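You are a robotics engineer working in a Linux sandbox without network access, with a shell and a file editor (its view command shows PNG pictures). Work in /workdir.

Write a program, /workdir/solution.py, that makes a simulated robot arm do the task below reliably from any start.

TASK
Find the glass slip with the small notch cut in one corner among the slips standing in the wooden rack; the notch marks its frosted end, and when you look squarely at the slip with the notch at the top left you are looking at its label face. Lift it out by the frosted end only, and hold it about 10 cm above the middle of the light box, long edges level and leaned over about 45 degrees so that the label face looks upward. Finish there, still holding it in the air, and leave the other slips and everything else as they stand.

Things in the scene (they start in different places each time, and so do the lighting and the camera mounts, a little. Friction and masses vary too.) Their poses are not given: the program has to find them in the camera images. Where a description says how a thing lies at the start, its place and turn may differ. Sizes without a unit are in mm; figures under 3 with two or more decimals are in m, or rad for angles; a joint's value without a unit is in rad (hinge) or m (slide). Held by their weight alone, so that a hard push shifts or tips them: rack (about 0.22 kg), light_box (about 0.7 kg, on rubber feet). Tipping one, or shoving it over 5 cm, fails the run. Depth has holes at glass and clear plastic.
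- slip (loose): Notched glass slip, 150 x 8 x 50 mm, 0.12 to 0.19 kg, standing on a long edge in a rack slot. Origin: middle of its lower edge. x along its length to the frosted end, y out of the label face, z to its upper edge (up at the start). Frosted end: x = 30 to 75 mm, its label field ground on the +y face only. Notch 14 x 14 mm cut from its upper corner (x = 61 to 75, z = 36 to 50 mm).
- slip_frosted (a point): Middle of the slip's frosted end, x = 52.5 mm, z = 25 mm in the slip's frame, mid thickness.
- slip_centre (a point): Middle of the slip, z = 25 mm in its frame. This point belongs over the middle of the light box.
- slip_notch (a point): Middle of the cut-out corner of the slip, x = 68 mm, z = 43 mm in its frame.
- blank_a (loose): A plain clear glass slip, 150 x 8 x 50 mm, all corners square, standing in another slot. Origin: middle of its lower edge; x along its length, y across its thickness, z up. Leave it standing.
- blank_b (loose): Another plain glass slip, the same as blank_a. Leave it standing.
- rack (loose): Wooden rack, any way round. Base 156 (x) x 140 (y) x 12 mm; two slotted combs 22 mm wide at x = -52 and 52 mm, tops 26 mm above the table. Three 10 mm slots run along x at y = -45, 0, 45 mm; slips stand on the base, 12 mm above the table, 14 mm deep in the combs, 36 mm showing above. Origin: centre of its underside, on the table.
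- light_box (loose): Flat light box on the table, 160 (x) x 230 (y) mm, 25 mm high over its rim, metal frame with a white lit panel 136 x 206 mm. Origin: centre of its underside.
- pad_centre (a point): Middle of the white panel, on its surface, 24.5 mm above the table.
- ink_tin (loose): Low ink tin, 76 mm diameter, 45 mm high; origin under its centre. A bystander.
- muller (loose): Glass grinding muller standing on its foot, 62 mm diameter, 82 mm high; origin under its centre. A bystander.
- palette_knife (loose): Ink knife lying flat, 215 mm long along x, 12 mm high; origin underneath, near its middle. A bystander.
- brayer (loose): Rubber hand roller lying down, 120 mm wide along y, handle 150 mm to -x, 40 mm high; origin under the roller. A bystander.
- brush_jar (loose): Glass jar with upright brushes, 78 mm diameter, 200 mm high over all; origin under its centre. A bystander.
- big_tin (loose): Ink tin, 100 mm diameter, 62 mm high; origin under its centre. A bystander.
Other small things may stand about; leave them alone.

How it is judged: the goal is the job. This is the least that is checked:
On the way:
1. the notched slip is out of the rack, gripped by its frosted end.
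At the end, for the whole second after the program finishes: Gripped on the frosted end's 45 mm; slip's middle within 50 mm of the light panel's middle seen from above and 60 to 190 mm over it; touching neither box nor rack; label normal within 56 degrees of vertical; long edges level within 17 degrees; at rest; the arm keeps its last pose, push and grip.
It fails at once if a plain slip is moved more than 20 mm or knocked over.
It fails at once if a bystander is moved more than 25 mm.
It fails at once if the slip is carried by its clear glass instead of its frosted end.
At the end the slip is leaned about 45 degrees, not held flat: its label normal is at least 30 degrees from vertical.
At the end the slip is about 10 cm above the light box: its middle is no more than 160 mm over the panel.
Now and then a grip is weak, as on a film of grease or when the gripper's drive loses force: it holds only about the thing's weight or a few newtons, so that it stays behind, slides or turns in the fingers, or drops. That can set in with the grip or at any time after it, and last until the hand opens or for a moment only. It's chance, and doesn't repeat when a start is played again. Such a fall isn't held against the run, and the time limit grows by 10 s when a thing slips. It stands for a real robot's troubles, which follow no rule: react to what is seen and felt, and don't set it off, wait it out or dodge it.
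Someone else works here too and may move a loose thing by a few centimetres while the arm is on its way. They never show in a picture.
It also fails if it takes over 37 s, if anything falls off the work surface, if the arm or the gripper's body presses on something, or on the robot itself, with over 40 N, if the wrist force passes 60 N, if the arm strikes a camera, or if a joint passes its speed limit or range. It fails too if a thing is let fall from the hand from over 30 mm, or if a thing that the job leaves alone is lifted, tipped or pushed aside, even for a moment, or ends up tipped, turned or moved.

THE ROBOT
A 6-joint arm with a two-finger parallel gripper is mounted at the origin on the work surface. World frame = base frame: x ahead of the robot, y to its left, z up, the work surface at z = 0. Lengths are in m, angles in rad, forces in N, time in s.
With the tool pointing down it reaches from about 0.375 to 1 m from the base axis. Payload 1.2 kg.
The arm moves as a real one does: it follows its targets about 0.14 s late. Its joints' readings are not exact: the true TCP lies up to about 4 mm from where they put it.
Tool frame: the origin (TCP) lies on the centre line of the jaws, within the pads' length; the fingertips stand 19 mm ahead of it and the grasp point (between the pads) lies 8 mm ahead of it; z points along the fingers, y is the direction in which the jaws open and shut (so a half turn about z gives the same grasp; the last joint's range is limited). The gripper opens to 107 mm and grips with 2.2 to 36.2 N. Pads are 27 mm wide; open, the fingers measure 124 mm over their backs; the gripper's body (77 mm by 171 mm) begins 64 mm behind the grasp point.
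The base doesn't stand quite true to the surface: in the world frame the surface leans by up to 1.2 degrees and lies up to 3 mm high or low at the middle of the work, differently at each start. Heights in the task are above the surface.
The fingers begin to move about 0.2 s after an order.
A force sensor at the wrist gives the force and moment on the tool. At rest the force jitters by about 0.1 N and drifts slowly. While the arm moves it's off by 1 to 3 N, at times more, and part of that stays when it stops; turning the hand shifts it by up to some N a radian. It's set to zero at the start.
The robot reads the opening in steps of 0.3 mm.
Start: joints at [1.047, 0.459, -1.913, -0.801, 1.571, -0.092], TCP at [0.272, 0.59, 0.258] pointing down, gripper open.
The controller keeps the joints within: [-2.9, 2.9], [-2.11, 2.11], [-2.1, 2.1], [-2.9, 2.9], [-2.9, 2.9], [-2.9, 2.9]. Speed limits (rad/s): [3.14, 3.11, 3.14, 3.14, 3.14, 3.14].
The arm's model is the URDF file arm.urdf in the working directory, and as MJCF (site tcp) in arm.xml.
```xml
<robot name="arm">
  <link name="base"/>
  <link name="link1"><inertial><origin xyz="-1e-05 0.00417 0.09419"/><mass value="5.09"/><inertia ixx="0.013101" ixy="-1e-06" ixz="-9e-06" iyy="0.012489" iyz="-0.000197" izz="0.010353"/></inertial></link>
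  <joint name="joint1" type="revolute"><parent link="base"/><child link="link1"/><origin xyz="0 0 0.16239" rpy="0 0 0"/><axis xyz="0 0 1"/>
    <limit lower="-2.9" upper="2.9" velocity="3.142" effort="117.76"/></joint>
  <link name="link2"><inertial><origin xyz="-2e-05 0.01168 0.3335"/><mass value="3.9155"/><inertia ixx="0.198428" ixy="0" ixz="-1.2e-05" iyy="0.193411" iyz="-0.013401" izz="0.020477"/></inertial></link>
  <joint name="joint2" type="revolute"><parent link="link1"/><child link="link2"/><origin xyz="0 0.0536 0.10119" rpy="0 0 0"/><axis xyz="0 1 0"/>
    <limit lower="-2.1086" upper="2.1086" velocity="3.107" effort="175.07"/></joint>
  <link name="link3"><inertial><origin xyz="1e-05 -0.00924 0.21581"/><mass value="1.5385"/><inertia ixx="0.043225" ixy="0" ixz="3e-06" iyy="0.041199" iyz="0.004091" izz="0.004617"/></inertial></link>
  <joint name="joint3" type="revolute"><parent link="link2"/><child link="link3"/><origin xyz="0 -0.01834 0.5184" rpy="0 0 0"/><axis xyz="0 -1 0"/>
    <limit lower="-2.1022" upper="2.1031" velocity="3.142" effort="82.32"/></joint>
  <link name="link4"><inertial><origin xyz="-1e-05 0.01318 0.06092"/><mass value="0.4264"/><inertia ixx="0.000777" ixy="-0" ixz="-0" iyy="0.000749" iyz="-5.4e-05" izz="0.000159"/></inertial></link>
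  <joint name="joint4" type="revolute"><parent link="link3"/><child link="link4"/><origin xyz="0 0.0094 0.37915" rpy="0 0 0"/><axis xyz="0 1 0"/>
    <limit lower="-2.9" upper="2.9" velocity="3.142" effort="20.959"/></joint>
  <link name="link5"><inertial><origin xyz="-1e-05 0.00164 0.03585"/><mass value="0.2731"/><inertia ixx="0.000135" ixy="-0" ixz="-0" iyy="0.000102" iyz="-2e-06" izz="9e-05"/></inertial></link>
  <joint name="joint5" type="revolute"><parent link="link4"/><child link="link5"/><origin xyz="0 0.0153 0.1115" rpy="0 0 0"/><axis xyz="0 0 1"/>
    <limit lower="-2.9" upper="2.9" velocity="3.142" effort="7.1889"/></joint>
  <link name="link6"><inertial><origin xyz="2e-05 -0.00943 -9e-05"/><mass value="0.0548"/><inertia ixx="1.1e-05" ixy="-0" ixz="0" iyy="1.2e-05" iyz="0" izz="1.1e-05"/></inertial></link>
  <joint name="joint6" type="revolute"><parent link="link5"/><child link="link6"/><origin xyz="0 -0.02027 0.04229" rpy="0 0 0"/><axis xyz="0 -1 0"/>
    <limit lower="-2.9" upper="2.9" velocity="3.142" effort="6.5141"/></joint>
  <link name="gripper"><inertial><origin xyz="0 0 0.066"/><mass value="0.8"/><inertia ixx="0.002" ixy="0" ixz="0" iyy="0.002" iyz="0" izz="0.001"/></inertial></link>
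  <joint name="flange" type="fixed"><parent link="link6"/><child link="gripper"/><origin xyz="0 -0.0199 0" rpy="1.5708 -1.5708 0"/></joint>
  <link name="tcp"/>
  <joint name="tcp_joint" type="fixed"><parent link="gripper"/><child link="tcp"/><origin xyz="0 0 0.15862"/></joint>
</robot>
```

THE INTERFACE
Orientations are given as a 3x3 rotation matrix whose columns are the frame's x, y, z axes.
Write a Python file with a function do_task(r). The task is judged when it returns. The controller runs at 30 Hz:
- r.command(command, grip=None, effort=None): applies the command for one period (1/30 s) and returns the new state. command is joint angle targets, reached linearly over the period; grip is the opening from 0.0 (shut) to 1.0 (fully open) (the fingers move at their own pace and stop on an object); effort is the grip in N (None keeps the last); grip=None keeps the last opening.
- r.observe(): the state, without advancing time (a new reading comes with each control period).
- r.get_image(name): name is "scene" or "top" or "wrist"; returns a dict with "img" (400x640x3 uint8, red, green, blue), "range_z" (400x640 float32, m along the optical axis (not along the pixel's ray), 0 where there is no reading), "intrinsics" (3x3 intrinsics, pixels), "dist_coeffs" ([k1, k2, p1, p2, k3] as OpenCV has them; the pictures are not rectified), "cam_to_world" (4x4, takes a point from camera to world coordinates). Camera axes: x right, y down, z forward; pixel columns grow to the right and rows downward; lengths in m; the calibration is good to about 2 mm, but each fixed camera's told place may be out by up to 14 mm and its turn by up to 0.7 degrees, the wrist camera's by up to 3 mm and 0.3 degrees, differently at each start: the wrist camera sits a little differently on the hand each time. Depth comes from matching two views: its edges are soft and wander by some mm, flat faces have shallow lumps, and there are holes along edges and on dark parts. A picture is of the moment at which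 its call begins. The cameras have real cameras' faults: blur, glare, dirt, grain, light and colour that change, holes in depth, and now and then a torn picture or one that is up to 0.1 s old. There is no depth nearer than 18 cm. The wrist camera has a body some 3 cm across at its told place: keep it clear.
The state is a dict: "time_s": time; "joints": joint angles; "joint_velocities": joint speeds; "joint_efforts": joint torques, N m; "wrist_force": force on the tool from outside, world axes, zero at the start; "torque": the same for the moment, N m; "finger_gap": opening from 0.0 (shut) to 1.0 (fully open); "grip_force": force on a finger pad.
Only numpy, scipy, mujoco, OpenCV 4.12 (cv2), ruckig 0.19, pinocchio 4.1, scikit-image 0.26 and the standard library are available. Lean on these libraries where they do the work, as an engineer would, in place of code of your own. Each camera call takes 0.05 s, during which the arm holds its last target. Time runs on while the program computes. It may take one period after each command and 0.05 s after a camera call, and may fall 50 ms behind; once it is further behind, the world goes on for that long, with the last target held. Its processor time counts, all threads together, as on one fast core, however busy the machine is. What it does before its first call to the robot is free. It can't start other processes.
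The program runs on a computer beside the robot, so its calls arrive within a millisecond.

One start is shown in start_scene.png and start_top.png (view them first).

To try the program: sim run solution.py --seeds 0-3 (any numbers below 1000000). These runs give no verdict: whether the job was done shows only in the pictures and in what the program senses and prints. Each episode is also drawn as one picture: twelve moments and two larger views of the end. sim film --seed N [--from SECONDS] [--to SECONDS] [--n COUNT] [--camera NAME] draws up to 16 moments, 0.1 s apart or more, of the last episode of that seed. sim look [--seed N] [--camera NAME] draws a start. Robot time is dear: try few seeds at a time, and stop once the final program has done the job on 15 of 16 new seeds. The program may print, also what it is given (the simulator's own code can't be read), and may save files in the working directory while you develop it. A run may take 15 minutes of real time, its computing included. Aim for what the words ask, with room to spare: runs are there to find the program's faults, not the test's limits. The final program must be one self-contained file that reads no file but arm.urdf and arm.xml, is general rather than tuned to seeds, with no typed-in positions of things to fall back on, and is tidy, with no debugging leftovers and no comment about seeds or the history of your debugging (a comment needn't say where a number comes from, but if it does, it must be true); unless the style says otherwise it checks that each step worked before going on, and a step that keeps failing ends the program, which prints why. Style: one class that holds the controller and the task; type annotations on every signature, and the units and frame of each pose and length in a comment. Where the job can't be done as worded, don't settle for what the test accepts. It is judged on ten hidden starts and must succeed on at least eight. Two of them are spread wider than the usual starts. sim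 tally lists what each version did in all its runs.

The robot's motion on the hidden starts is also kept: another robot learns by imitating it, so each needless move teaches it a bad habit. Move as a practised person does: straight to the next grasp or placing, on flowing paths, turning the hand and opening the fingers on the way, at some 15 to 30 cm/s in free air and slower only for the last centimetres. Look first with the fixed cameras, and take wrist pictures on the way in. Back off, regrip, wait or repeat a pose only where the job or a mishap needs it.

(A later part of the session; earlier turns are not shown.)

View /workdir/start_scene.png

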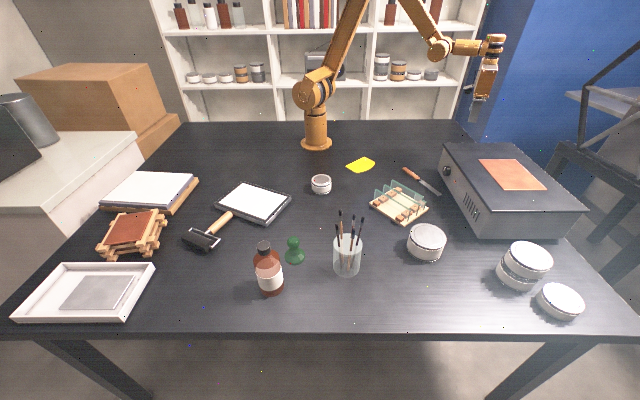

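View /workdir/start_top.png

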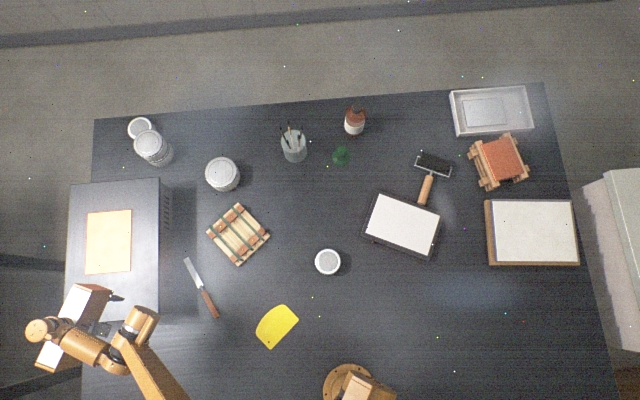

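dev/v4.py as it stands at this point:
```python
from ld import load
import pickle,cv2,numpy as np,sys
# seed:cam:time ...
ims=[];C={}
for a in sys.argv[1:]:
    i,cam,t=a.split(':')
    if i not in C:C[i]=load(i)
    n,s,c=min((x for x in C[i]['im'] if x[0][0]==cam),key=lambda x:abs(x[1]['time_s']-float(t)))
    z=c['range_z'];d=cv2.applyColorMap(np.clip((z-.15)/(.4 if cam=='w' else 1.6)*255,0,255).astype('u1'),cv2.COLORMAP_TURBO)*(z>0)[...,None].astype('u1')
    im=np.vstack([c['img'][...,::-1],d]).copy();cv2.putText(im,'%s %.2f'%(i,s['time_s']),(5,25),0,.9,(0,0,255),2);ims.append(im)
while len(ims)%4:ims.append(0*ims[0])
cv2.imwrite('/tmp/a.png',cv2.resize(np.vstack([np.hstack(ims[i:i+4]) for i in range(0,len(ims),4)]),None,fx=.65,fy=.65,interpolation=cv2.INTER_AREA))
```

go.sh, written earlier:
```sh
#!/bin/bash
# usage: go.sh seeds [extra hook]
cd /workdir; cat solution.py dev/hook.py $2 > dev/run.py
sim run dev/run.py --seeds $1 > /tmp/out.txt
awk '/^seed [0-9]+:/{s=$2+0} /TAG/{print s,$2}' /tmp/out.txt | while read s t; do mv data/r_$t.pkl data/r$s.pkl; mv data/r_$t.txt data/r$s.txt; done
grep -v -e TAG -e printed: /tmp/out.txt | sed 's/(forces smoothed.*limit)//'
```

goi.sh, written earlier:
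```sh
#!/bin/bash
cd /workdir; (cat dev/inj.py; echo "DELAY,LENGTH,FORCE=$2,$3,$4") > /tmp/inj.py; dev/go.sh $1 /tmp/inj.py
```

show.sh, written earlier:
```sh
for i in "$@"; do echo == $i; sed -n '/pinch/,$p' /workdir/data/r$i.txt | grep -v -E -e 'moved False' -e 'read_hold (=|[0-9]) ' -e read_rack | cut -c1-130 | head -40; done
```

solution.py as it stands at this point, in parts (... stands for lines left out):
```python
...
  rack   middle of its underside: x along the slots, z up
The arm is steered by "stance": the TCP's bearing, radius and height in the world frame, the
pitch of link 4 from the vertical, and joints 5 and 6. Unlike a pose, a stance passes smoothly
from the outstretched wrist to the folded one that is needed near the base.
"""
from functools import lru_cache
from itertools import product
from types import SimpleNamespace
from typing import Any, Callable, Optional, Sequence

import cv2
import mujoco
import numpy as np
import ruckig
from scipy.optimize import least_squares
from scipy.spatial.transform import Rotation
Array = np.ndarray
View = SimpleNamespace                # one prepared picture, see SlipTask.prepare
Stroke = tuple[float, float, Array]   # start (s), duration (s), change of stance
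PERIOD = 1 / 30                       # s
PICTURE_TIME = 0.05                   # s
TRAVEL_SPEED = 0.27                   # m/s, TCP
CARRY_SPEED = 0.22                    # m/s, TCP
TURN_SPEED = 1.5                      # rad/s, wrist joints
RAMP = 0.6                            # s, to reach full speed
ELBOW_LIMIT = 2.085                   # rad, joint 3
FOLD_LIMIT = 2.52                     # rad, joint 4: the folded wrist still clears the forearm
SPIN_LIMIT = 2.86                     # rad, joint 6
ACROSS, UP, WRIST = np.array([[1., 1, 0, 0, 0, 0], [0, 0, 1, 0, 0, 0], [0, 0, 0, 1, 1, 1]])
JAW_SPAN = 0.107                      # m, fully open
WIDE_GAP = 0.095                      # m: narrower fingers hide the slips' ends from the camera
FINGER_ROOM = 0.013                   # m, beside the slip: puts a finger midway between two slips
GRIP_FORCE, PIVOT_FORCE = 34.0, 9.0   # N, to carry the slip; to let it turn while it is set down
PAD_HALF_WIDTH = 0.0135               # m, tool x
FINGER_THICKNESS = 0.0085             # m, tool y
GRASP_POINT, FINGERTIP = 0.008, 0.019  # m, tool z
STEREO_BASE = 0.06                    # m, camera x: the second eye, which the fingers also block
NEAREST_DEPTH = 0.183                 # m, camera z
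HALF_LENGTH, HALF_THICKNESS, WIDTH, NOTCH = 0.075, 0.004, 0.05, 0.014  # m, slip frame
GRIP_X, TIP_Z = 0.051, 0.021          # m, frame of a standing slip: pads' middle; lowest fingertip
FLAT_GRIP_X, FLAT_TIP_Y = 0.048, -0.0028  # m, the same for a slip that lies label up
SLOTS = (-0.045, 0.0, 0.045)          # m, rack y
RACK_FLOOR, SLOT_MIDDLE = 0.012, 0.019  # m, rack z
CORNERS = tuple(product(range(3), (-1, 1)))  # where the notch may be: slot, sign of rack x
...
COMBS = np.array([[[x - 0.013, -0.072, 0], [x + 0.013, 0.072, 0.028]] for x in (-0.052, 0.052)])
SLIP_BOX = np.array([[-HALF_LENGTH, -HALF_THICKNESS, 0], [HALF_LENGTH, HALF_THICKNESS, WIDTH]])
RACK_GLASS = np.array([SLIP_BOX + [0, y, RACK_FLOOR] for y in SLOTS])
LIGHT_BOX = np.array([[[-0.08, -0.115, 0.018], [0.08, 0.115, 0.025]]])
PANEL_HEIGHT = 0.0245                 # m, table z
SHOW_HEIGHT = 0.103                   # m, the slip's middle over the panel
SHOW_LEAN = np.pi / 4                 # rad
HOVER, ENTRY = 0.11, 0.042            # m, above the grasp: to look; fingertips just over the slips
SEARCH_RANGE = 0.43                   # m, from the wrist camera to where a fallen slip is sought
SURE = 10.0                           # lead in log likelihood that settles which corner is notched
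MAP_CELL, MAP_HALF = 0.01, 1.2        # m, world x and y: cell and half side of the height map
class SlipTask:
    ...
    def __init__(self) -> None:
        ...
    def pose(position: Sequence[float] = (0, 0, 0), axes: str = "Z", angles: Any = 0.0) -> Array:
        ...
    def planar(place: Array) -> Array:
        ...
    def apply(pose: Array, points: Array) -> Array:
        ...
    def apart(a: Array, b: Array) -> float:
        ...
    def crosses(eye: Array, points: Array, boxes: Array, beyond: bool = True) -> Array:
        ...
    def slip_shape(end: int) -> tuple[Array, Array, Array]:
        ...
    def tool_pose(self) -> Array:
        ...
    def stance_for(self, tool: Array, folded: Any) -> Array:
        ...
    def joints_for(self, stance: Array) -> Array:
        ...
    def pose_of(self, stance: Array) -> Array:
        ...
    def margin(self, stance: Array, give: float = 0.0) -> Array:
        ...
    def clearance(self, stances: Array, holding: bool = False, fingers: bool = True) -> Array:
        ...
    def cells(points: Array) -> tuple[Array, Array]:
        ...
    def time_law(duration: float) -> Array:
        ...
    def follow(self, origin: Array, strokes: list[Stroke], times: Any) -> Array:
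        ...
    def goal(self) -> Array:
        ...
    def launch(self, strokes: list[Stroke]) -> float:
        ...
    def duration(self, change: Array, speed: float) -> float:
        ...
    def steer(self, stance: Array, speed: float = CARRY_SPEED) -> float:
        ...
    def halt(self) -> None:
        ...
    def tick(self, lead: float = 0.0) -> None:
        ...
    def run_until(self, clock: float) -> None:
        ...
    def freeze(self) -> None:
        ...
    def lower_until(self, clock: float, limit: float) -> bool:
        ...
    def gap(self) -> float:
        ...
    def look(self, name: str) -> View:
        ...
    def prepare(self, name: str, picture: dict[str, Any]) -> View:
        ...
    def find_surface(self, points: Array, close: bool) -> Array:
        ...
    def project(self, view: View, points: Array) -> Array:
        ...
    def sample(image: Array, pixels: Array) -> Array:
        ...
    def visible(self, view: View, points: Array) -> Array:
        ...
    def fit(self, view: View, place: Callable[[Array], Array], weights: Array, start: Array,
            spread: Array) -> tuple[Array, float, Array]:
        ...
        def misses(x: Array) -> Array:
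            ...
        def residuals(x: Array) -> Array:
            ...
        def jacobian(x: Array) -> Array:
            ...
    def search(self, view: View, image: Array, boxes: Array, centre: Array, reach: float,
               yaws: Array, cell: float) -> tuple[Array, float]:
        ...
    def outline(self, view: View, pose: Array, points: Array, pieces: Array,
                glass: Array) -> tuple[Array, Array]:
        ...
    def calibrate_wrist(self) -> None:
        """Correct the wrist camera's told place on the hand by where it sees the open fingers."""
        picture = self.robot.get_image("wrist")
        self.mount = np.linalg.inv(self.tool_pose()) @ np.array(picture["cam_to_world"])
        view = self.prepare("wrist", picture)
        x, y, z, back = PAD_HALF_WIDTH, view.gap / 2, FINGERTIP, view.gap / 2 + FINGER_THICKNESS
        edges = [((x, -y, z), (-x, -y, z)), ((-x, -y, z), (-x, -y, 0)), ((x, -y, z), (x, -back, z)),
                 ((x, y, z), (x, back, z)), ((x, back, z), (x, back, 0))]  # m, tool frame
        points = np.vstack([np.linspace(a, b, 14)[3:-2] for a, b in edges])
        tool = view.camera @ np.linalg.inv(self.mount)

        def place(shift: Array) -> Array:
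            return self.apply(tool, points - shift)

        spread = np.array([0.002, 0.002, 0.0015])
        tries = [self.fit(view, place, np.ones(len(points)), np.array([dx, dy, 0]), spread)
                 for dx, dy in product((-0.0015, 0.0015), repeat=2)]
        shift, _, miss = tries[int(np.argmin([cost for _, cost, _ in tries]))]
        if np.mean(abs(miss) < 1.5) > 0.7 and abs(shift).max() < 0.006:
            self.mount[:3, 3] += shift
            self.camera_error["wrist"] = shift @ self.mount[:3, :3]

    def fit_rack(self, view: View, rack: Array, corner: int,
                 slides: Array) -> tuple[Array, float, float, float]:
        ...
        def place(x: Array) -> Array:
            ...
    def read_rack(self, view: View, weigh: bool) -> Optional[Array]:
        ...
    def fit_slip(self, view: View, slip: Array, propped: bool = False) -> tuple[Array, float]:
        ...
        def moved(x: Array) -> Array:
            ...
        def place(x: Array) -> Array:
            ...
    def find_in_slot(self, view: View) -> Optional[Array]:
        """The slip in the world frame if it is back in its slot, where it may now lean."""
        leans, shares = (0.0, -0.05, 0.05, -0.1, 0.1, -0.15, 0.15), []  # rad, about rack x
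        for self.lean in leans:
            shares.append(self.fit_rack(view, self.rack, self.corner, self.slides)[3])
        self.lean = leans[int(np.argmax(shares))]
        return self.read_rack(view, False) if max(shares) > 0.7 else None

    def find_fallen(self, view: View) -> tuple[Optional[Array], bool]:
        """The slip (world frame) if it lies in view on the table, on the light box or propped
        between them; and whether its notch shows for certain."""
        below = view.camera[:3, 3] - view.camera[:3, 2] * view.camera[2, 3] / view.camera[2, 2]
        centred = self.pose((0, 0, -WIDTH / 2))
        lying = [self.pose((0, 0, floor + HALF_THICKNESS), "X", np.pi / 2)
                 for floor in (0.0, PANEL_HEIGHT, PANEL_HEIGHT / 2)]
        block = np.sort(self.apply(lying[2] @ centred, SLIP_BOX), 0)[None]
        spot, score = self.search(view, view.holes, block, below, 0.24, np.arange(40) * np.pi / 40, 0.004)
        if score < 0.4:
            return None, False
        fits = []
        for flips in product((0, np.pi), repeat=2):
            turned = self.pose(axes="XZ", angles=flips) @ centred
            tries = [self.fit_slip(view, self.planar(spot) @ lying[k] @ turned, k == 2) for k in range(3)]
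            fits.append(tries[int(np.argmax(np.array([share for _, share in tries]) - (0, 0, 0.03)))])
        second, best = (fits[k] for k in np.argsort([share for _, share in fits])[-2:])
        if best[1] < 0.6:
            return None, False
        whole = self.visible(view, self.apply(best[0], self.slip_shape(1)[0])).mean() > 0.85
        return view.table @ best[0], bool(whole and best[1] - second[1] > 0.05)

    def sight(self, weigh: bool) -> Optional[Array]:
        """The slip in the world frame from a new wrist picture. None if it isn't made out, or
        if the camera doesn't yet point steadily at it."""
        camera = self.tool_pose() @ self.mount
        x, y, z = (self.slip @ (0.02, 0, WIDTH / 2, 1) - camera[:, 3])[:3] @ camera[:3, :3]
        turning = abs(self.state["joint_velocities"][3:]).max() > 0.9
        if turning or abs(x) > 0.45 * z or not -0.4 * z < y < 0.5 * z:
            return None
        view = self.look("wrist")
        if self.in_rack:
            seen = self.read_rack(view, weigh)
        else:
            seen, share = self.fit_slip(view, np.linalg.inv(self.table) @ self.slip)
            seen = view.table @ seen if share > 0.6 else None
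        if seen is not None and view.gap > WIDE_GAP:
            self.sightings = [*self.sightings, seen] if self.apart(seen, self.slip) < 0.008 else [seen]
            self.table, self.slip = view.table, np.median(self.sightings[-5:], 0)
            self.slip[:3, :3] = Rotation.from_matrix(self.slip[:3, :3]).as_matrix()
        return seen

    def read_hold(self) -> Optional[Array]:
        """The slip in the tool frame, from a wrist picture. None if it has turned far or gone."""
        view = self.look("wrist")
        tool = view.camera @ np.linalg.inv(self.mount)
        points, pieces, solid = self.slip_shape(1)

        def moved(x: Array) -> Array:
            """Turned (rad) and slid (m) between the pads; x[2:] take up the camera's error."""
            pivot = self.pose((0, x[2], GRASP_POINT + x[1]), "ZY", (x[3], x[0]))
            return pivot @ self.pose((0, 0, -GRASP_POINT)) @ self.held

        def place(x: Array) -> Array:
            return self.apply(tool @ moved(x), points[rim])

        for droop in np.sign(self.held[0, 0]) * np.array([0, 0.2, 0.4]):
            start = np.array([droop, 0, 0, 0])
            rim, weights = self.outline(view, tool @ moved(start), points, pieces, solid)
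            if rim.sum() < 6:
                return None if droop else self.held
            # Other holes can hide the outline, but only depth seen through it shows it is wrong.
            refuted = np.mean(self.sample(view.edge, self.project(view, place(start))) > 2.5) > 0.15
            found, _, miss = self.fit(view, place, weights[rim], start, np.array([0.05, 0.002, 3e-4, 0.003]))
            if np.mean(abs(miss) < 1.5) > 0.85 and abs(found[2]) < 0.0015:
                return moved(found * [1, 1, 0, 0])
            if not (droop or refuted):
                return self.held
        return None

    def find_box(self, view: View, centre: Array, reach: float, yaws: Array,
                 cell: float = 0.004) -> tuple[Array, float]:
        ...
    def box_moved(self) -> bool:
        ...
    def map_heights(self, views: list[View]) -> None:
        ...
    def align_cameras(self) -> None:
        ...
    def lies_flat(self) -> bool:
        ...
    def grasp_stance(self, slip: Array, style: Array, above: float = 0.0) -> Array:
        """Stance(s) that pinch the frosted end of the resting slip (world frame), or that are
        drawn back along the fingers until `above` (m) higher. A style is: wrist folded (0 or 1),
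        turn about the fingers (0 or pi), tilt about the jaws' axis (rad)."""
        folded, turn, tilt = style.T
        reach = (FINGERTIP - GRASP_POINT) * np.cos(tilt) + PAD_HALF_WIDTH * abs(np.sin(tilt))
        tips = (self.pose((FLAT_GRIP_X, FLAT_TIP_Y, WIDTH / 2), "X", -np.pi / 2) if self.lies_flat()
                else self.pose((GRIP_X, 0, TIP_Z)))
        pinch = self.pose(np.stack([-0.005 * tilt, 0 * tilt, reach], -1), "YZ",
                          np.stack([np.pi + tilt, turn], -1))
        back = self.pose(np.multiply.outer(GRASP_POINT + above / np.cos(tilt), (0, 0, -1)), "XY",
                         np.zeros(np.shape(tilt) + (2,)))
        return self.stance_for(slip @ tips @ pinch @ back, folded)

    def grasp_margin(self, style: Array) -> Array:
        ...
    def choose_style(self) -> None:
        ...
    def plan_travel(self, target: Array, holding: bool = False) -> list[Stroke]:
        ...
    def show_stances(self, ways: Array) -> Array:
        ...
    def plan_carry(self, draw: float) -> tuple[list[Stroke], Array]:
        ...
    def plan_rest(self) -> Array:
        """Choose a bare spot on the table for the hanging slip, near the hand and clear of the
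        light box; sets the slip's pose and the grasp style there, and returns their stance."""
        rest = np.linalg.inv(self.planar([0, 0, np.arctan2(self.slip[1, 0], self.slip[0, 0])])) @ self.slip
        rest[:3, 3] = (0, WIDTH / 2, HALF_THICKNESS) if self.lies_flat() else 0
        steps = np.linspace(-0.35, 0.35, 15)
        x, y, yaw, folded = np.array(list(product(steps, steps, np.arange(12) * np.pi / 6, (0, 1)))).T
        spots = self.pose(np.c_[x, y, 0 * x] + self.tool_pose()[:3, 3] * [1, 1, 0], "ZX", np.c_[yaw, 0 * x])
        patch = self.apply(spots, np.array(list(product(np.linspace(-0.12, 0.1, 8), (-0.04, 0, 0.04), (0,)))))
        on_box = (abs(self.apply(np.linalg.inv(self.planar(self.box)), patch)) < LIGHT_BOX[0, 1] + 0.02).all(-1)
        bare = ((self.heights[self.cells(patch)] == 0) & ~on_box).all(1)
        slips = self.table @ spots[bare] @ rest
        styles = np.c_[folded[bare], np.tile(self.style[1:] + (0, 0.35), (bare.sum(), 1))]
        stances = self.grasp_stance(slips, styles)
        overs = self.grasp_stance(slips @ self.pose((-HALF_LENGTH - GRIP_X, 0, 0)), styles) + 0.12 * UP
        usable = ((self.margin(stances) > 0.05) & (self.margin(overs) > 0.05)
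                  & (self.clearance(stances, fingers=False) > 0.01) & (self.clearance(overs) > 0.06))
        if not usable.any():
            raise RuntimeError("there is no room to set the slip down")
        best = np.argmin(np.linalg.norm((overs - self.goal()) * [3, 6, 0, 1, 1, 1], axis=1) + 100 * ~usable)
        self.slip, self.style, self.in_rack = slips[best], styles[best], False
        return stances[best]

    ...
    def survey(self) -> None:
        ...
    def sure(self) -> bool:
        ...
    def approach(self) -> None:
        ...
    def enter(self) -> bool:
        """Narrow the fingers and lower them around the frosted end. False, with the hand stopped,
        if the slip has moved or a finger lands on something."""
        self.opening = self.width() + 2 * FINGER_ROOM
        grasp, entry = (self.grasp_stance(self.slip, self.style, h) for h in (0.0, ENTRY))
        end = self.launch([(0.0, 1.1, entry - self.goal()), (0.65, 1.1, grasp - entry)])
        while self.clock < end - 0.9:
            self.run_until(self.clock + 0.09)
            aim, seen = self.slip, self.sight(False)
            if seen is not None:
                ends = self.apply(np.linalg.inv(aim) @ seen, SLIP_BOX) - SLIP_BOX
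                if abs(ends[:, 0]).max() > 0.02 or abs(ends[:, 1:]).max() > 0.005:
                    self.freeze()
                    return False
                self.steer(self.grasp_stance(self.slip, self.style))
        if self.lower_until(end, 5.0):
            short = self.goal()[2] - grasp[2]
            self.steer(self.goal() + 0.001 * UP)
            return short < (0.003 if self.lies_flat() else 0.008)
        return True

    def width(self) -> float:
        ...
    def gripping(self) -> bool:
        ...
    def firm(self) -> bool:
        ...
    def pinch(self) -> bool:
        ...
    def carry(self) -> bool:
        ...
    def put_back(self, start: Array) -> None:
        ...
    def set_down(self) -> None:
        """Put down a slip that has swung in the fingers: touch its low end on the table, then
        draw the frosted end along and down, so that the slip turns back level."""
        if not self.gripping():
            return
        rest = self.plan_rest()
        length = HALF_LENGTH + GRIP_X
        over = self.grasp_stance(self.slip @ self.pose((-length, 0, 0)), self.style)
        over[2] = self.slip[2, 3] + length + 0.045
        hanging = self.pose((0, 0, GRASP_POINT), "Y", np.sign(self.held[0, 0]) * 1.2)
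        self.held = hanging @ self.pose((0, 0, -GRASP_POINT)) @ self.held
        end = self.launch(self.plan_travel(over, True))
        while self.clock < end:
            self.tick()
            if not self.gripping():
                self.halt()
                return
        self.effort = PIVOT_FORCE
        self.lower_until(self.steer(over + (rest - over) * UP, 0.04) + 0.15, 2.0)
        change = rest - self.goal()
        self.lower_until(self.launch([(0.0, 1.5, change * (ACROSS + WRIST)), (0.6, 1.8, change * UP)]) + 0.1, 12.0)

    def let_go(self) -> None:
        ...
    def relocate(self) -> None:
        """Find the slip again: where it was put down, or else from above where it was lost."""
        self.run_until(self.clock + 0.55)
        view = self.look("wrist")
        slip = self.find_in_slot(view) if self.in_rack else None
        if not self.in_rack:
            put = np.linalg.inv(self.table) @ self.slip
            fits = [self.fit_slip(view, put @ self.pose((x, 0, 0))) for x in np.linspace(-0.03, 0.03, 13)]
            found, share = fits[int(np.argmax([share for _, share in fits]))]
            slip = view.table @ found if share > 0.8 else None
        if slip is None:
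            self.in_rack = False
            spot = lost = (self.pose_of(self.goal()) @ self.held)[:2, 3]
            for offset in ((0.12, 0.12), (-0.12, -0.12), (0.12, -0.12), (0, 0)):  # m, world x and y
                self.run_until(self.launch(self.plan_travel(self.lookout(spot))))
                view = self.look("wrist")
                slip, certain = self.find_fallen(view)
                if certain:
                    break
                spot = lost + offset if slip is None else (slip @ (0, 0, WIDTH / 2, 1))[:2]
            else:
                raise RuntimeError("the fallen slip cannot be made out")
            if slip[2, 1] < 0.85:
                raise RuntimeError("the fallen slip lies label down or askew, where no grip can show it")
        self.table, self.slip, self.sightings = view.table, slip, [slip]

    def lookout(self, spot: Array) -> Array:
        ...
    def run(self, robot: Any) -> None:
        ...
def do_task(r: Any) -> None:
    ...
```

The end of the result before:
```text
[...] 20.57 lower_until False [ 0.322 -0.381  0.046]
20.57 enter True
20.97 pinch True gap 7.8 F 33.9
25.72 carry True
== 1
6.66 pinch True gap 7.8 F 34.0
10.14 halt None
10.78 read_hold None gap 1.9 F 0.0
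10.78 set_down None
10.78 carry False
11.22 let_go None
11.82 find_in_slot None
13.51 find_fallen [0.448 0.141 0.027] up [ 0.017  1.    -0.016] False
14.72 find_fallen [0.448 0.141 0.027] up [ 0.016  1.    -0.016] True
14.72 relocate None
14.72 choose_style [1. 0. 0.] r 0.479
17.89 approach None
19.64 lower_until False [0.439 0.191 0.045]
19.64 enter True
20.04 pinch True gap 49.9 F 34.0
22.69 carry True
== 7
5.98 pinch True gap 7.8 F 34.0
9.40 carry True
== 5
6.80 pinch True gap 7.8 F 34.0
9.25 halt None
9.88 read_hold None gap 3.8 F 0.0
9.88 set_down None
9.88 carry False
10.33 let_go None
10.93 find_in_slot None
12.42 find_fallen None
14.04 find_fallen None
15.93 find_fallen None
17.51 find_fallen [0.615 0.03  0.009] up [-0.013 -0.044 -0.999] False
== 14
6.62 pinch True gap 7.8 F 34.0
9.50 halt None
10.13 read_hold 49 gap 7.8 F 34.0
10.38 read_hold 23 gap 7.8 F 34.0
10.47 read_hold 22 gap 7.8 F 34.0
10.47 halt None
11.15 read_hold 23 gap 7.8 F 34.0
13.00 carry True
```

```bash
cd /workdir; python dev/v4.py 5:w:12.4 5:w:14 5:w:15.9 5:w:17.5 14:w:10.1 14:w:11.15 14:s:13 1:w:22.6
```

View /tmp/a.png

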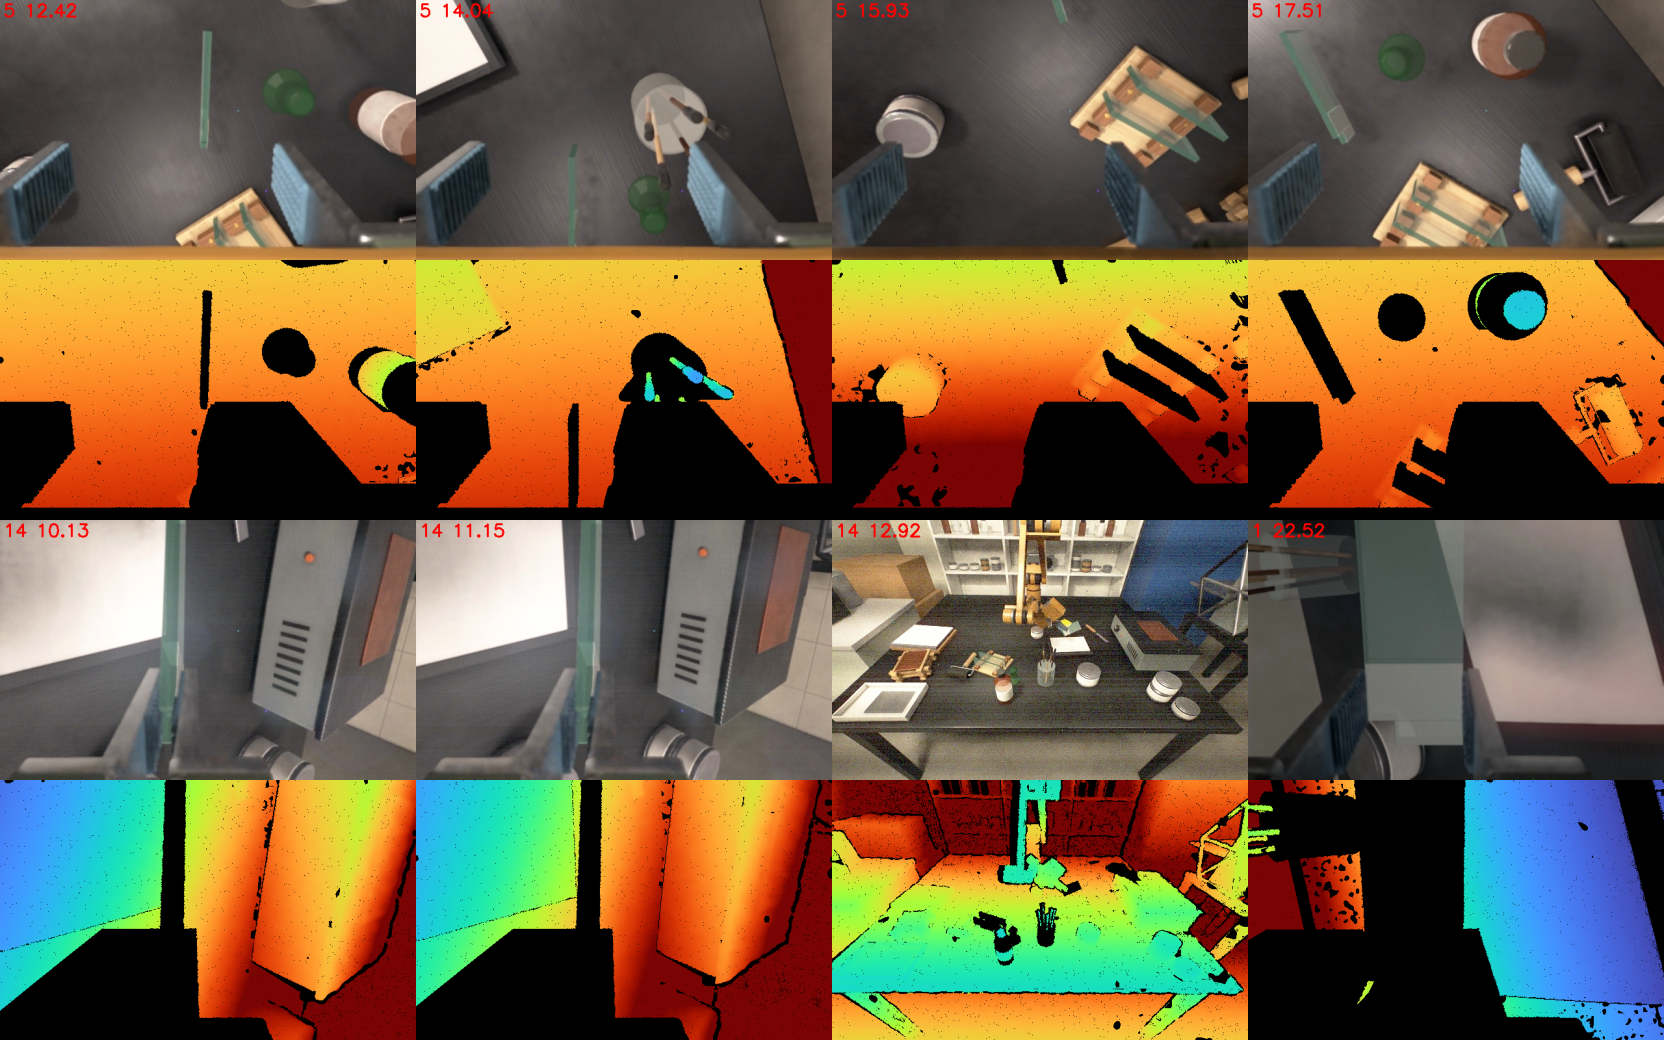

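```bash
cd /workdir; python - <<'E'
exec(open('dev/ed.py').read())
def between(a,b,new):
    global s
    i=s.index(a);j=s.index(b,i);s=s[:i]+new+s[j:]
between("    def find_fallen(","    def sight(",'''    def find_fallen(self, view: View) -> tuple[Optional[Array], bool]:
        """The slip (world frame) if it lies or stands in view on the table or the light box, or
        is propped between them; and whether its notch shows for certain."""
        below = view.camera[:3, 3] - view.camera[:3, 2] * view.camera[2, 3] / view.camera[2, 2]
        plain = np.array(list(product(*zip(RACK_GLASS[0, 0] - 0.005, RACK_GLASS[-1, 1] + 0.005))))
        hull = cv2.convexHull(self.project(view, self.apply(self.planar(self.rack), plain)))
        holes = cv2.fillConvexPoly(view.holes.copy(), np.clip(hull, -9999, 9999).astype(np.int32), 0)
        centred = self.pose((0, 0, -WIDTH / 2))
        rests = (self.pose((0, 0, HALF_THICKNESS), "X", np.pi / 2), self.pose((0, 0, WIDTH / 2)))
        floors = [self.pose((0, 0, z)) for z in (0.0, PANEL_HEIGHT, PANEL_HEIGHT / 2)]
        spots = [self.search(view, holes, np.sort(self.apply(floors[2] @ rest @ centred, SLIP_BOX), 0)[None],
                             below, 0.24, np.arange(40) * np.pi / 40, 0.004) for rest in rests]
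        fits = []
        for flips in product((0, np.pi), repeat=2):
            turned = self.pose(axes="XZ", angles=flips) @ centred
            tries = [(np.eye(4), 0.0)]
            for (rest, (spot, score)), k in product(zip(rests, spots), range(3)):
                if score > 0.4:
                    slip, share = self.fit_slip(view, self.planar(spot) @ floors[k] @ rest @ turned, k == 2)
                    tries.append((slip, share - 0.05 * (k == 2)))
            fits.append(max(tries, key=itemgetter(1)))
        (_, second), (slip, share) = sorted(fits, key=itemgetter(1))[-2:]
        if share < 0.6:
            return None, False
        whole = self.visible(view, self.apply(slip, self.slip_shape(1)[0])).mean() > 0.85
        return view.table @ slip, bool(whole and share - second > 0.04)

''')
rep('''            found, share = fits[int(np.argmax([share for _, share in fits]))]''','''            found, share = max(fits, key=itemgetter(1))''')
rep("tries[int(np.argmin([cost for _, cost, _ in tries]))]","min(tries, key=itemgetter(1))")
rep("from types import","from operator import itemgetter\nfrom types import")
rep('''                spot = lost + offset if slip is None else (slip @ (0, 0, WIDTH / 2, 1))[:2]''','''                beside = (0, 0.09 * np.sign(offset[1]), WIDTH / 2, 1)  # a standing slip shows its notch sideways
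                spot = lost + offset if slip is None else (slip @ beside)[:2]''')
rep('''            found, _, miss = self.fit(view, place, weights[rim], start, np.array([0.05, 0.002, 3e-4, 0.003]))
''','''            for _ in range(4):
                found, _, miss = self.fit(view, place, weights[rim], start, np.array([0.05, 0.002, 3e-4, 0.003]))
                if abs(found[0] - start[0]) < (0.02 if start[0] else 0.07):
                    break
                start[0] = found[0]
''')
rep('''        tips = (self.pose((FLAT_GRIP_X, FLAT_TIP_Y, WIDTH / 2), "X", -np.pi / 2) if self.lies_flat()
                else self.pose((GRIP_X, 0, TIP_Z)))
''','''        if self.lies_flat():
            tips = self.pose((FLAT_GRIP_X, FLAT_TIP_Y, WIDTH / 2), "X", -np.pi / 2)
        elif self.slip[2, 2] < 0:
            tips = self.pose((GRIP_X, 0, WIDTH - TIP_Z), "X", np.pi)
        else:
            tips = self.pose((GRIP_X, 0, TIP_Z))
''')
rep("        rest[:3, 3] = (0, WIDTH / 2, HALF_THICKNESS) if self.lies_flat() else 0\n","        rest[:3, :3] = np.rint(rest[:3, :3])\n        rest[:3, 3] = (0, 0, HALF_THICKNESS if self.lies_flat() else WIDTH / 2) - rest[:3, 2] * WIDTH / 2\n")
rep("over[2] = self.slip[2, 3] + length + 0.045","over[2] = self.table[2] @ (*self.slip[:2, 3], length + 0.045, 1)")
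between("            aim, seen = self.slip, self.sight(False)","        if self.lower_until(end, 5.0)",'''            if not self.still_there():
                self.freeze()
                return False
            self.steer(self.grasp_stance(self.slip, self.style))
''')
rep('''    def read_hold(self)''','''    def still_there(self) -> bool:
        """Whether a new wrist picture agrees with the slip's pose well enough to go on down."""
        expected, seen = self.slip, self.sight(False)
        if seen is not None:
            shifts = abs(self.apply(np.linalg.inv(expected) @ seen, SLIP_BOX) - SLIP_BOX)
            return bool((shifts < (0.02, 0.005, 0.005)).all())
        view = self.look("wrist")
        pose, boxes = ((self.planar(self.rack), RACK_GLASS) if self.in_rack
                       else (np.linalg.inv(self.table) @ self.slip, SLIP_BOX[None]))
        along = np.outer(np.linspace(-0.065, 0.065, 14), (1, 0, 0))
        glass = self.apply(pose, np.vstack([box.mean(0) + along for box in boxes]))
        depth_seen = self.sample(view.edge, self.project(view, glass)) > 1
        return (depth_seen & self.visible(view, glass)).sum() < 3

    def read_hold(self)''')
save()
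E
cat > dev/mv.py <<'E'

# development only: pictures misplace the scene by OFF until the hand is below ZT, as if the rack were moved then
_gi=_Log.get_image
def _moved(s,n):
    c=dict(_gi(s,n));T=np.array(c['cam_to_world'])
    if n=='wrist' and T[2,3]-.138<ZT and T[2,2]<-.8:s.moved=True
    if n!='wrist' or(len(s.im)>1 and not hasattr(s,'moved')):T[:2,3]+=OFF
    c['cam_to_world']=T;return c
_Log.get_image=_moved
E
( dev/goi.sh 5 2.6 0.5 0; (cat dev/mv.py; echo "OFF,ZT=(.03,-.02),.135")>/tmp/m.py; dev/go.sh 2 /tmp/m.py; (cat dev/mv.py; echo "OFF,ZT=(-.02,.035),.185")>/tmp/m.py; dev/go.sh 3 /tmp/m.py ) | grep -v -e '^. run' -e drawn; bash dev/show.sh 5; for i in 2 3; do sed '/pinch/q' data/r$i.txt | cut -c1-120; done
```

```bash
cd /workdir; sed -n '/# -* steps/,$p' solution.py; wc -l solution.py; awk 'length>110' solution.py | wc -l
```

```text
seed 5: ran (15.59 s, 0.61 s of it while the program computed)
  peaks : {'wrist_N': 1.87, 'joint_speed': 0.34}
    Try 1: the slip slid in the fingers.
    Stopped: the fallen slip lies label down or askew, where no grip can show it.
seed 2: ran (14.68 s, 0.22 s of it while the program computed)
  peaks : {'wrist_N': 1.87, 'joint_speed': 0.51}; upsets: ['light_box was moved 19 mm at 12.1 s']
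    Try 1: the fingers did not get around the slip.
    Holding the slip over the light box.
seed 3: ran (12.33 s, 0.17 s of it while the program computed)
  peaks : {'wrist_N': 2.37, 'joint_speed': 0.64}; upsets: ['light_box was moved 25 mm at 2.7 s']
    Holding the slip over the light box.
== 5
6.80 pinch True gap 7.8 F 34.0
9.25 halt None
9.88 read_hold None gap 3.8 F 0.0
9.88 set_down None
9.88 carry False
10.33 let_go None
10.93 find_in_slot None
12.42 find_fallen [0.629 0.016 0.07 ] up [ 0.017 -0.014 -1.   ] False
13.86 find_fallen [ 0.628  0.017 -0.005] up [-0.018 -0.014  1.   ] True
0.23 read_rack top n=0 [-9. -8.  0. -7. -8. -8.] [ 430.8 -337.6   39.7] yaw 1.356 z 0.257
0.42 read_rack scene n=0 [-21. -15.   0. -14. -20. -20.] [ 428.4 -340.    39.7] yaw 1.363 z 0.257
0.42 survey box [0.604 0.048 2.668]
0.42 choose_style [1. 0. 0.] r 0.547
4.27 read_rack wrist n=0 [-21. -15.   0. -14. -20. -20.] None yaw 1.363 z 0.228
4.48 read_rack wrist n=0 [-31. -27.   0. -25. -20. -31.] [ 416.4 -340.3   34.5] yaw 1.350 z 0.211
4.63 read_rack wrist n=1 [-43. -39.   0. -37. -32. -43.] [ 416.7 -340.5   34.4] yaw 1.350 z 0.198
4.78 read_rack wrist n=2 [-55. -51.   0. -49. -44. -55.] [ 416.8 -341.    34.3] yaw 1.349 z 0.183
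4.82 approach None
4.95 read_rack wrist n=3 [-55. -51.   0. -49. -44. -55.] [ 417.  -341.3   34.1] yaw 1.351 z 0.168
5.13 read_rack wrist n=4 [-55. -51.   0. -49. -44. -55.] [ 417.2 -340.8   34.1] yaw 1.351 z 0.156
5.32 read_rack wrist n=4 [-55. -51.   0. -49. -44. -55.] [ 417.2 -340.8   34.1] yaw 1.351 z 0.141
5.62 read_rack wrist n=4 [-55. -51.   0. -49. -44. -55.] [ 380.9 -348.7   33.6] yaw 1.351 z 0.106
5.62 freeze [ 0.417 -0.341  0.106]
5.62 enter False
6.15 let_go None
6.15 choose_style [1. 0. 0.] r 0.538
6.37 read_rack wrist n=1 [-67. -63.   0. -61. -56. -67.] [ 387.2 -320.9   34. ] yaw 1.351 z 0.153
6.58 read_rack wrist n=1 [-79. -75.   0. -73. -68. -79.] [ 387.  -321.4   34.1] yaw 1.351 z 0.154
6.80 read_rack wrist n=1 [-91. -87.   0. -85. -80. -91.] [ 387.1 -321.1   34. ] yaw 1.351 z 0.154
7.02 read_rack wrist n=1 [-103.  -99.    0.  -97.  -92. -103.] [ 387.1 -321.2   34.1] yaw 1.351 z 0.154
7.17 read_rack wrist n=1 [-115. -111.    0. -109. -104. -115.] [ 387.1 -321.3   34. ] yaw 1.352 z 0.154
7.32 read_rack wrist n=2 [-127. -123.    0. -121. -116. -127.] [ 387.1 -321.3   34. ] yaw 1.351 z 0.153
7.35 approach None
7.48 read_rack wrist n=3 [-127. -123.    0. -121. -116. -127.] [ 387.1 -321.2   34.1] yaw 1.351 z 0.154
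7.67 read_rack wrist n=4 [-127. -123.    0. -121. -116. -127.] [ 387.  -321.4   34.1] yaw 1.351 z 0.153
7.85 read_rack wrist n=4 [-127. -123.    0. -121. -116. -127.] [ 386.8 -322.2   34. ] yaw 1.351 z 0.141
8.03 read_rack wrist n=4 [-127. -123.    0. -121. -116. -127.] [ 387.5 -319.1   34.1] yaw 1.351 z 0.120
8.22 read_rack wrist n=4 [-127. -123.    0. -121. -116. -127.] [ 387.1 -321.5   34. ] yaw 1.351 z 0.099
9.13 lower_until False [ 0.387 -0.321  0.044]
9.13 enter True
9.17 align_cameras [-0.044  0.017  0.   ]
9.52 pinch True gap 7.8 F 34.0
0.23 read_rack top n=0 [-3. -4. -3.  0. -2. -2.] [ 506.1 -162.1   41.4] yaw 0.520 z 0.257
0.42 read_rack scene n=0 [-4. -5. -3.  0. -3. -2.] [ 505.2 -158.8   41.4] yaw 0.525 z 0.257
0.42 survey box [0.536 0.152 0.05 ]
0.42 choose_style [1. 0. 0.] r 0.529
3.87 read_rack wrist n=0 [-4. -5. -3.  0. -3. -2.] None yaw 0.525 z 0.202
4.08 read_rack wrist n=0 [-16. -17. -15.   0. -15. -14.] [ 503.2 -153.9   33.9] yaw 0.509 z 0.181
4.30 read_rack wrist n=1 [-28. -29. -27.   0. -27. -26.] [ 523.6 -188.5   33.9] yaw 0.508 z 0.164
4.45 read_rack wrist n=1 [-40. -41. -39.   0. -39. -38.] [ 523.7 -188.4   33.9] yaw 0.510 z 0.156
4.60 read_rack wrist n=2 [-52. -53. -51.   0. -51. -50.] [ 523.5 -188.6   33.9] yaw 0.509 z 0.154
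4.63 approach None
4.77 read_rack wrist n=3 [-52. -53. -51.   0. -51. -50.] [ 523.4 -188.4   33.9] yaw 0.509 z 0.154
4.95 read_rack wrist n=4 [-52. -53. -51.   0. -51. -50.] [ 524.  -187.9   33.9] yaw 0.509 z 0.151
5.13 read_rack wrist n=4 [-52. -53. -51.   0. -51. -50.] [ 523.6 -188.    33.9] yaw 0.509 z 0.140
5.32 read_rack wrist n=4 [-52. -53. -51.   0. -51. -50.] [ 520.1 -189.9   34. ] yaw 0.509 z 0.120
5.50 read_rack wrist n=4 [-52. -53. -51.   0. -51. -50.] [ 518.6 -190.7   34. ] yaw 0.509 z 0.099
6.42 lower_until False [ 0.523 -0.188  0.044]
6.42 enter True
6.45 align_cameras [ 0.016 -0.026  0.   ]
6.80 pinch True gap 7.8 F 34.0
```

```text
    # ------------------------------------------------------------------- steps

    def survey(self) -> None:
        """Find the rack, the likely notch, the light box and the obstacles with the fixed cameras."""
        ahead = np.array([0.5, 0.0])  # m, table frame: middle of the arm's reach
        for _ in range(3):
            top = self.look("top")
            self.table = top.table
            self.rack, score = self.search(top, top.holes, RACK_GLASS, ahead, 0.55,
                                           np.arange(0, np.pi, np.pi / 30), 0.005)
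            box, _ = self.find_box(top, ahead, 0.55, np.arange(0, np.pi, np.pi / 12), 0.012)
            self.box, box_score = self.find_box(top, box, 0.02, box[2] + np.linspace(-0.15, 0.15, 7))
            slip = self.read_rack(top, True) if score > 0.35 and box_score > 0.5 else None
            if slip is not None:
                break
        else:
            raise RuntimeError("the top camera does not show the rack and the light box")
        scene = self.look("scene")
        self.first_rack, self.first_scene = self.rack, scene
        box, score = self.find_box(scene, self.box, 0.06, self.box[2:])
        if score > 0.45:  # make the two cameras agree about the light box
            shift = self.camera_error["scene"] = self.box - box
            scene.camera[:3, 3] += shift
            scene.cloud += shift
        second = self.read_rack(scene, True)
        self.slip = slip if second is None else second
        self.map_heights([top, scene])

    def sure(self) -> bool:
        """Whether the pictures so far settle which corner is notched."""
        return self.evidence[self.corner] - np.delete(self.evidence, self.corner).max() > SURE

    def approach(self) -> None:
        """Head for a point over the frosted end, steering by wrist pictures. Returns, still on
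        the move, once the slip's place and notch are certain; looks from the side if need be."""
        self.opening = JAW_SPAN
        self.choose_style()
        arrival = self.launch(self.plan_travel(self.grasp_stance(self.slip, self.style, HOVER)))
        for aside in ((0, 0, 0), (-0.04, 0.07, 0.04), (-0.04, -0.07, 0.04)):  # m, slip frame
            retarget = any(aside)
            while retarget or self.clock < arrival + 0.2:
                self.tick()
                certain = self.sure() and len(self.sightings) >= 3
                if certain and any(aside):
                    aside, retarget = (0, 0, 0), True
                elif certain and self.clock > arrival - 0.6:
                    return
                if self.sight(not self.touched) is None and not retarget:
                    continue
                spin = self.grasp_stance(self.slip, self.style)[5] - self.goal()[5]
                if self.grasp_margin(self.style) < 0.01 or abs(spin) > 1:
                    self.choose_style()
                target = self.grasp_stance(self.slip @ self.pose(aside), self.style, HOVER)
                change, retarget = abs(target - self.goal()), False
                if change[3:].max() > 0.8:
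                    self.halt()
                    arrival = self.launch(self.plan_travel(target))
                elif change.max() > 0.04:
                    arrival = max(arrival, self.steer(target))
                else:
                    self.steer(target)
        raise RuntimeError("the wrist camera cannot make out the slip and its notch")

    def enter(self) -> bool:
        """Narrow the fingers and lower them around the frosted end. False, with the hand stopped,
        if the slip has moved or a finger lands on something."""
        self.opening = self.width() + 2 * FINGER_ROOM
        grasp, entry = (self.grasp_stance(self.slip, self.style, h) for h in (0.0, ENTRY))
        end = self.launch([(0.0, 1.1, entry - self.goal()), (0.65, 1.1, grasp - entry)])
        while self.clock < end - 0.9:
            self.run_until(self.clock + 0.09)
            if not self.still_there():
                self.freeze()
                return False
            self.steer(self.grasp_stance(self.slip, self.style))
        if self.lower_until(end, 5.0):
            short = self.goal()[2] - grasp[2]
            self.steer(self.goal() + 0.001 * UP)
            return short < (0.003 if self.lies_flat() else 0.008)
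        return True

    def width(self) -> float:
        """The slip's size (m) between the pads."""
        return WIDTH if self.lies_flat() else 2 * HALF_THICKNESS

    def gripping(self) -> bool:
        """Whether the slip keeps the closed fingers apart."""
        return self.gap() > self.width() - 0.0009

    def firm(self) -> bool:
        """Whether the fingers press squarely on the slip, and hard enough to carry it."""
        return (self.gripping() and self.gap() < self.width() + 0.002
                and self.state["grip_force"] > GRIP_FORCE / 2)

    def pinch(self) -> bool:
        """Close on the slip; False if the fingers don't stop on it with a firm grip."""
        self.opening, self.effort, deadline = 0.0, GRIP_FORCE, self.clock + 1.0
        if not self.touched:
            self.align_cameras()
        self.touched = True
        self.held = np.linalg.inv(self.pose_of(self.goal())) @ self.slip
        while self.clock < deadline:
            self.tick()
            if self.firm():
                return True
        return False

    def carry(self) -> bool:
        """Lift the slip out and show it over the light box, watching the hold and the box.
        False if the hold failed; the slip has then been put down, or has fallen."""
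        start = self.goal()
        strokes, way = self.plan_carry(0.08)
        swing, end = self.clock + strokes[1][0] + 0.2, self.launch(strokes)
        doubts = corrections = 0
        while self.gripping():
            lifting, arrived = self.clock < swing, self.clock > end
            held = self.read_hold() if self.firm() else None
            doubts = doubts + 1 if held is None or self.apart(held, self.held) > 0.015 else 0
            if doubts == 1 and self.firm():  # one picture may mislead
                continue
            if doubts and lifting:
                self.put_back(start)
                return False
            if doubts:
                self.halt()
                self.run_until(self.steer(self.goal() + 0.03 * UP))  # a swung end must not snag
                held = self.read_hold()
                if held is None or not self.firm() or corrections == 2 or abs(held[2, 0]) > 0.7:
                    self.set_down()
                    return False
                self.held, doubts, corrections = held, 0, corrections + 1
                strokes, way = self.plan_carry(0.0)
                end = self.launch(strokes)
            elif not lifting and self.box_moved():
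                target = self.show_stances(way[None])
                if self.margin(target)[0] > 0 and self.clearance(target, True)[0] > 0.01:
                    end = max(end, self.steer(target[0], 0.1))
                else:
                    self.halt()
                    strokes, way = self.plan_carry(0.0)
                    end = self.launch(strokes)
            elif arrived and self.firm():
                return True
            pause = min(end + 0.1, self.clock + (0.03 if lifting else 0.15))
            while self.clock < pause and self.firm():
                self.tick()
        self.halt()
        return False

    def put_back(self, start: Array) -> None:
        """Lower a slip that is sliding during the lift back to the stance it was gripped at."""
        self.freeze()
        self.effort = PIVOT_FORCE
        if self.goal()[2] - start[2] > 0.003:
            self.lower_until(self.steer(start, 0.04) + 0.1, 6.0)

    def set_down(self) -> None:
        """Put down a slip that has swung in the fingers: touch its low end on the table, then
        draw the frosted end along and down, so that the slip turns back level."""
        if not self.gripping():
            return
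        rest = self.plan_rest()
        length = HALF_LENGTH + GRIP_X
        over = self.grasp_stance(self.slip @ self.pose((-length, 0, 0)), self.style)
        over[2] = self.table[2] @ (*self.slip[:2, 3], length + 0.045, 1)
        hanging = self.pose((0, 0, GRASP_POINT), "Y", np.sign(self.held[0, 0]) * 1.2)
        self.held = hanging @ self.pose((0, 0, -GRASP_POINT)) @ self.held
        end = self.launch(self.plan_travel(over, True))
        while self.clock < end:
            self.tick()
            if not self.gripping():
                self.halt()
                return
        self.effort = PIVOT_FORCE
        self.lower_until(self.steer(over + (rest - over) * UP, 0.04) + 0.15, 2.0)
        change = rest - self.goal()
        self.lower_until(self.launch([(0.0, 1.5, change * (ACROSS + WRIST)), (0.6, 1.8, change * UP)]) + 0.1, 12.0)

    def let_go(self) -> None:
        """Open the fingers clear of the slip and draw them back."""
        self.opening, self.effort = self.width() + 2 * FINGER_ROOM, GRIP_FORCE
        deadline = self.clock + 1.0
        while self.gap() < self.opening - 0.005 and self.clock < deadline:
            self.tick()
        tool = self.pose_of(self.goal())
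        rise = self.grasp_stance(self.slip, self.style, HOVER)[2] - tool[2, 3]
        if rise > 0.03:
            back = self.stance_for(tool @ self.pose((0, 0, -rise)), self.goal()[4] < 0)
            self.run_until(self.steer(back) - 0.2)
        self.opening = JAW_SPAN

    def relocate(self) -> None:
        """Find the slip again: where it was put down, or else from above where it was lost."""
        self.run_until(self.clock + 0.55)
        view = self.look("wrist")
        slip = self.find_in_slot(view) if self.in_rack else None
        if not self.in_rack:
            put = np.linalg.inv(self.table) @ self.slip
            fits = [self.fit_slip(view, put @ self.pose((x, 0, 0))) for x in np.linspace(-0.03, 0.03, 13)]
            found, share = max(fits, key=itemgetter(1))
            slip = view.table @ found if share > 0.8 else None
        if slip is None:
            self.in_rack = False
            spot = lost = (self.pose_of(self.goal()) @ self.held)[:2, 3]
            for offset in ((0.12, 0.12), (-0.12, -0.12), (0.12, -0.12), (0, 0)):  # m, world x and y
                self.run_until(self.launch(self.plan_travel(self.lookout(spot))))
                view = self.look("wrist")
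                slip, certain = self.find_fallen(view)
                if certain:
                    break
                beside = (0, 0.09 * np.sign(offset[1]), WIDTH / 2, 1)  # a standing slip shows its notch sideways
                spot = lost + offset if slip is None else (slip @ beside)[:2]
            else:
                raise RuntimeError("the fallen slip cannot be made out")
            if slip[2, 1] < 0.85:
                raise RuntimeError("the fallen slip lies label down or askew, where no grip can show it")
        self.table, self.slip, self.sightings = view.table, slip, [slip]

    def lookout(self, spot: Array) -> Array:
        """The nearest stance from which the wrist camera looks down on x, y (m, world frame)."""
        angles = np.array(list(product(np.arange(16) * np.pi / 8, np.pi + np.array([-0.35, 0, 0.35]), (-0.35, 0, 0.35))))
        aim = self.mount @ (0, -0.1 * SEARCH_RANGE, SEARCH_RANGE, 1)  # m, tool frame: clear of the fingers
        tools = self.pose((*spot, 0), "ZXY", angles) @ self.pose(-aim[:3])
        stances = self.stance_for(tools, self.goal()[4] < 0)
        cost = np.linalg.norm(stances - self.goal(), axis=1) + 6 * tools[:, 2, 2]
        return stances[np.argmin(cost + 100 * np.maximum(0, 0.03 - self.margin(stances)))]

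    def run(self, robot: Any) -> None:
        """Do the job; raises RuntimeError with the reason if it cannot be done."""
        self.robot, self.state = robot, robot.observe()
        self.origin = self.stance_for(self.tool_pose(), self.state["joints"][4] < 0)
        self.calibrate_wrist()
        self.survey()
        for attempt in range(4):
            if attempt and self.touched:
                self.relocate()
            self.approach()
            if not self.enter():
                trouble = "the fingers did not get around the slip"
            elif not self.pinch():
                trouble = "the fingers got no firm grip"
            elif not self.carry():
                trouble = "the slip slid in the fingers"
            else:
                print("Holding the slip over the light box.")
                return
            print(f"Try {attempt + 1}: {trouble}.")
            self.let_go()
            self.sightings = self.sightings[-1:]
        raise RuntimeError(f"{trouble}, after four tries")


def do_task(r: Any) -> None:
    """Entry point."""
    cv2.setNumThreads(1)
    try:
        SlipTask().run(r)
    except RuntimeError as reason:
        print(f"Stopped: {reason}.")
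1125 solution.py
8
```

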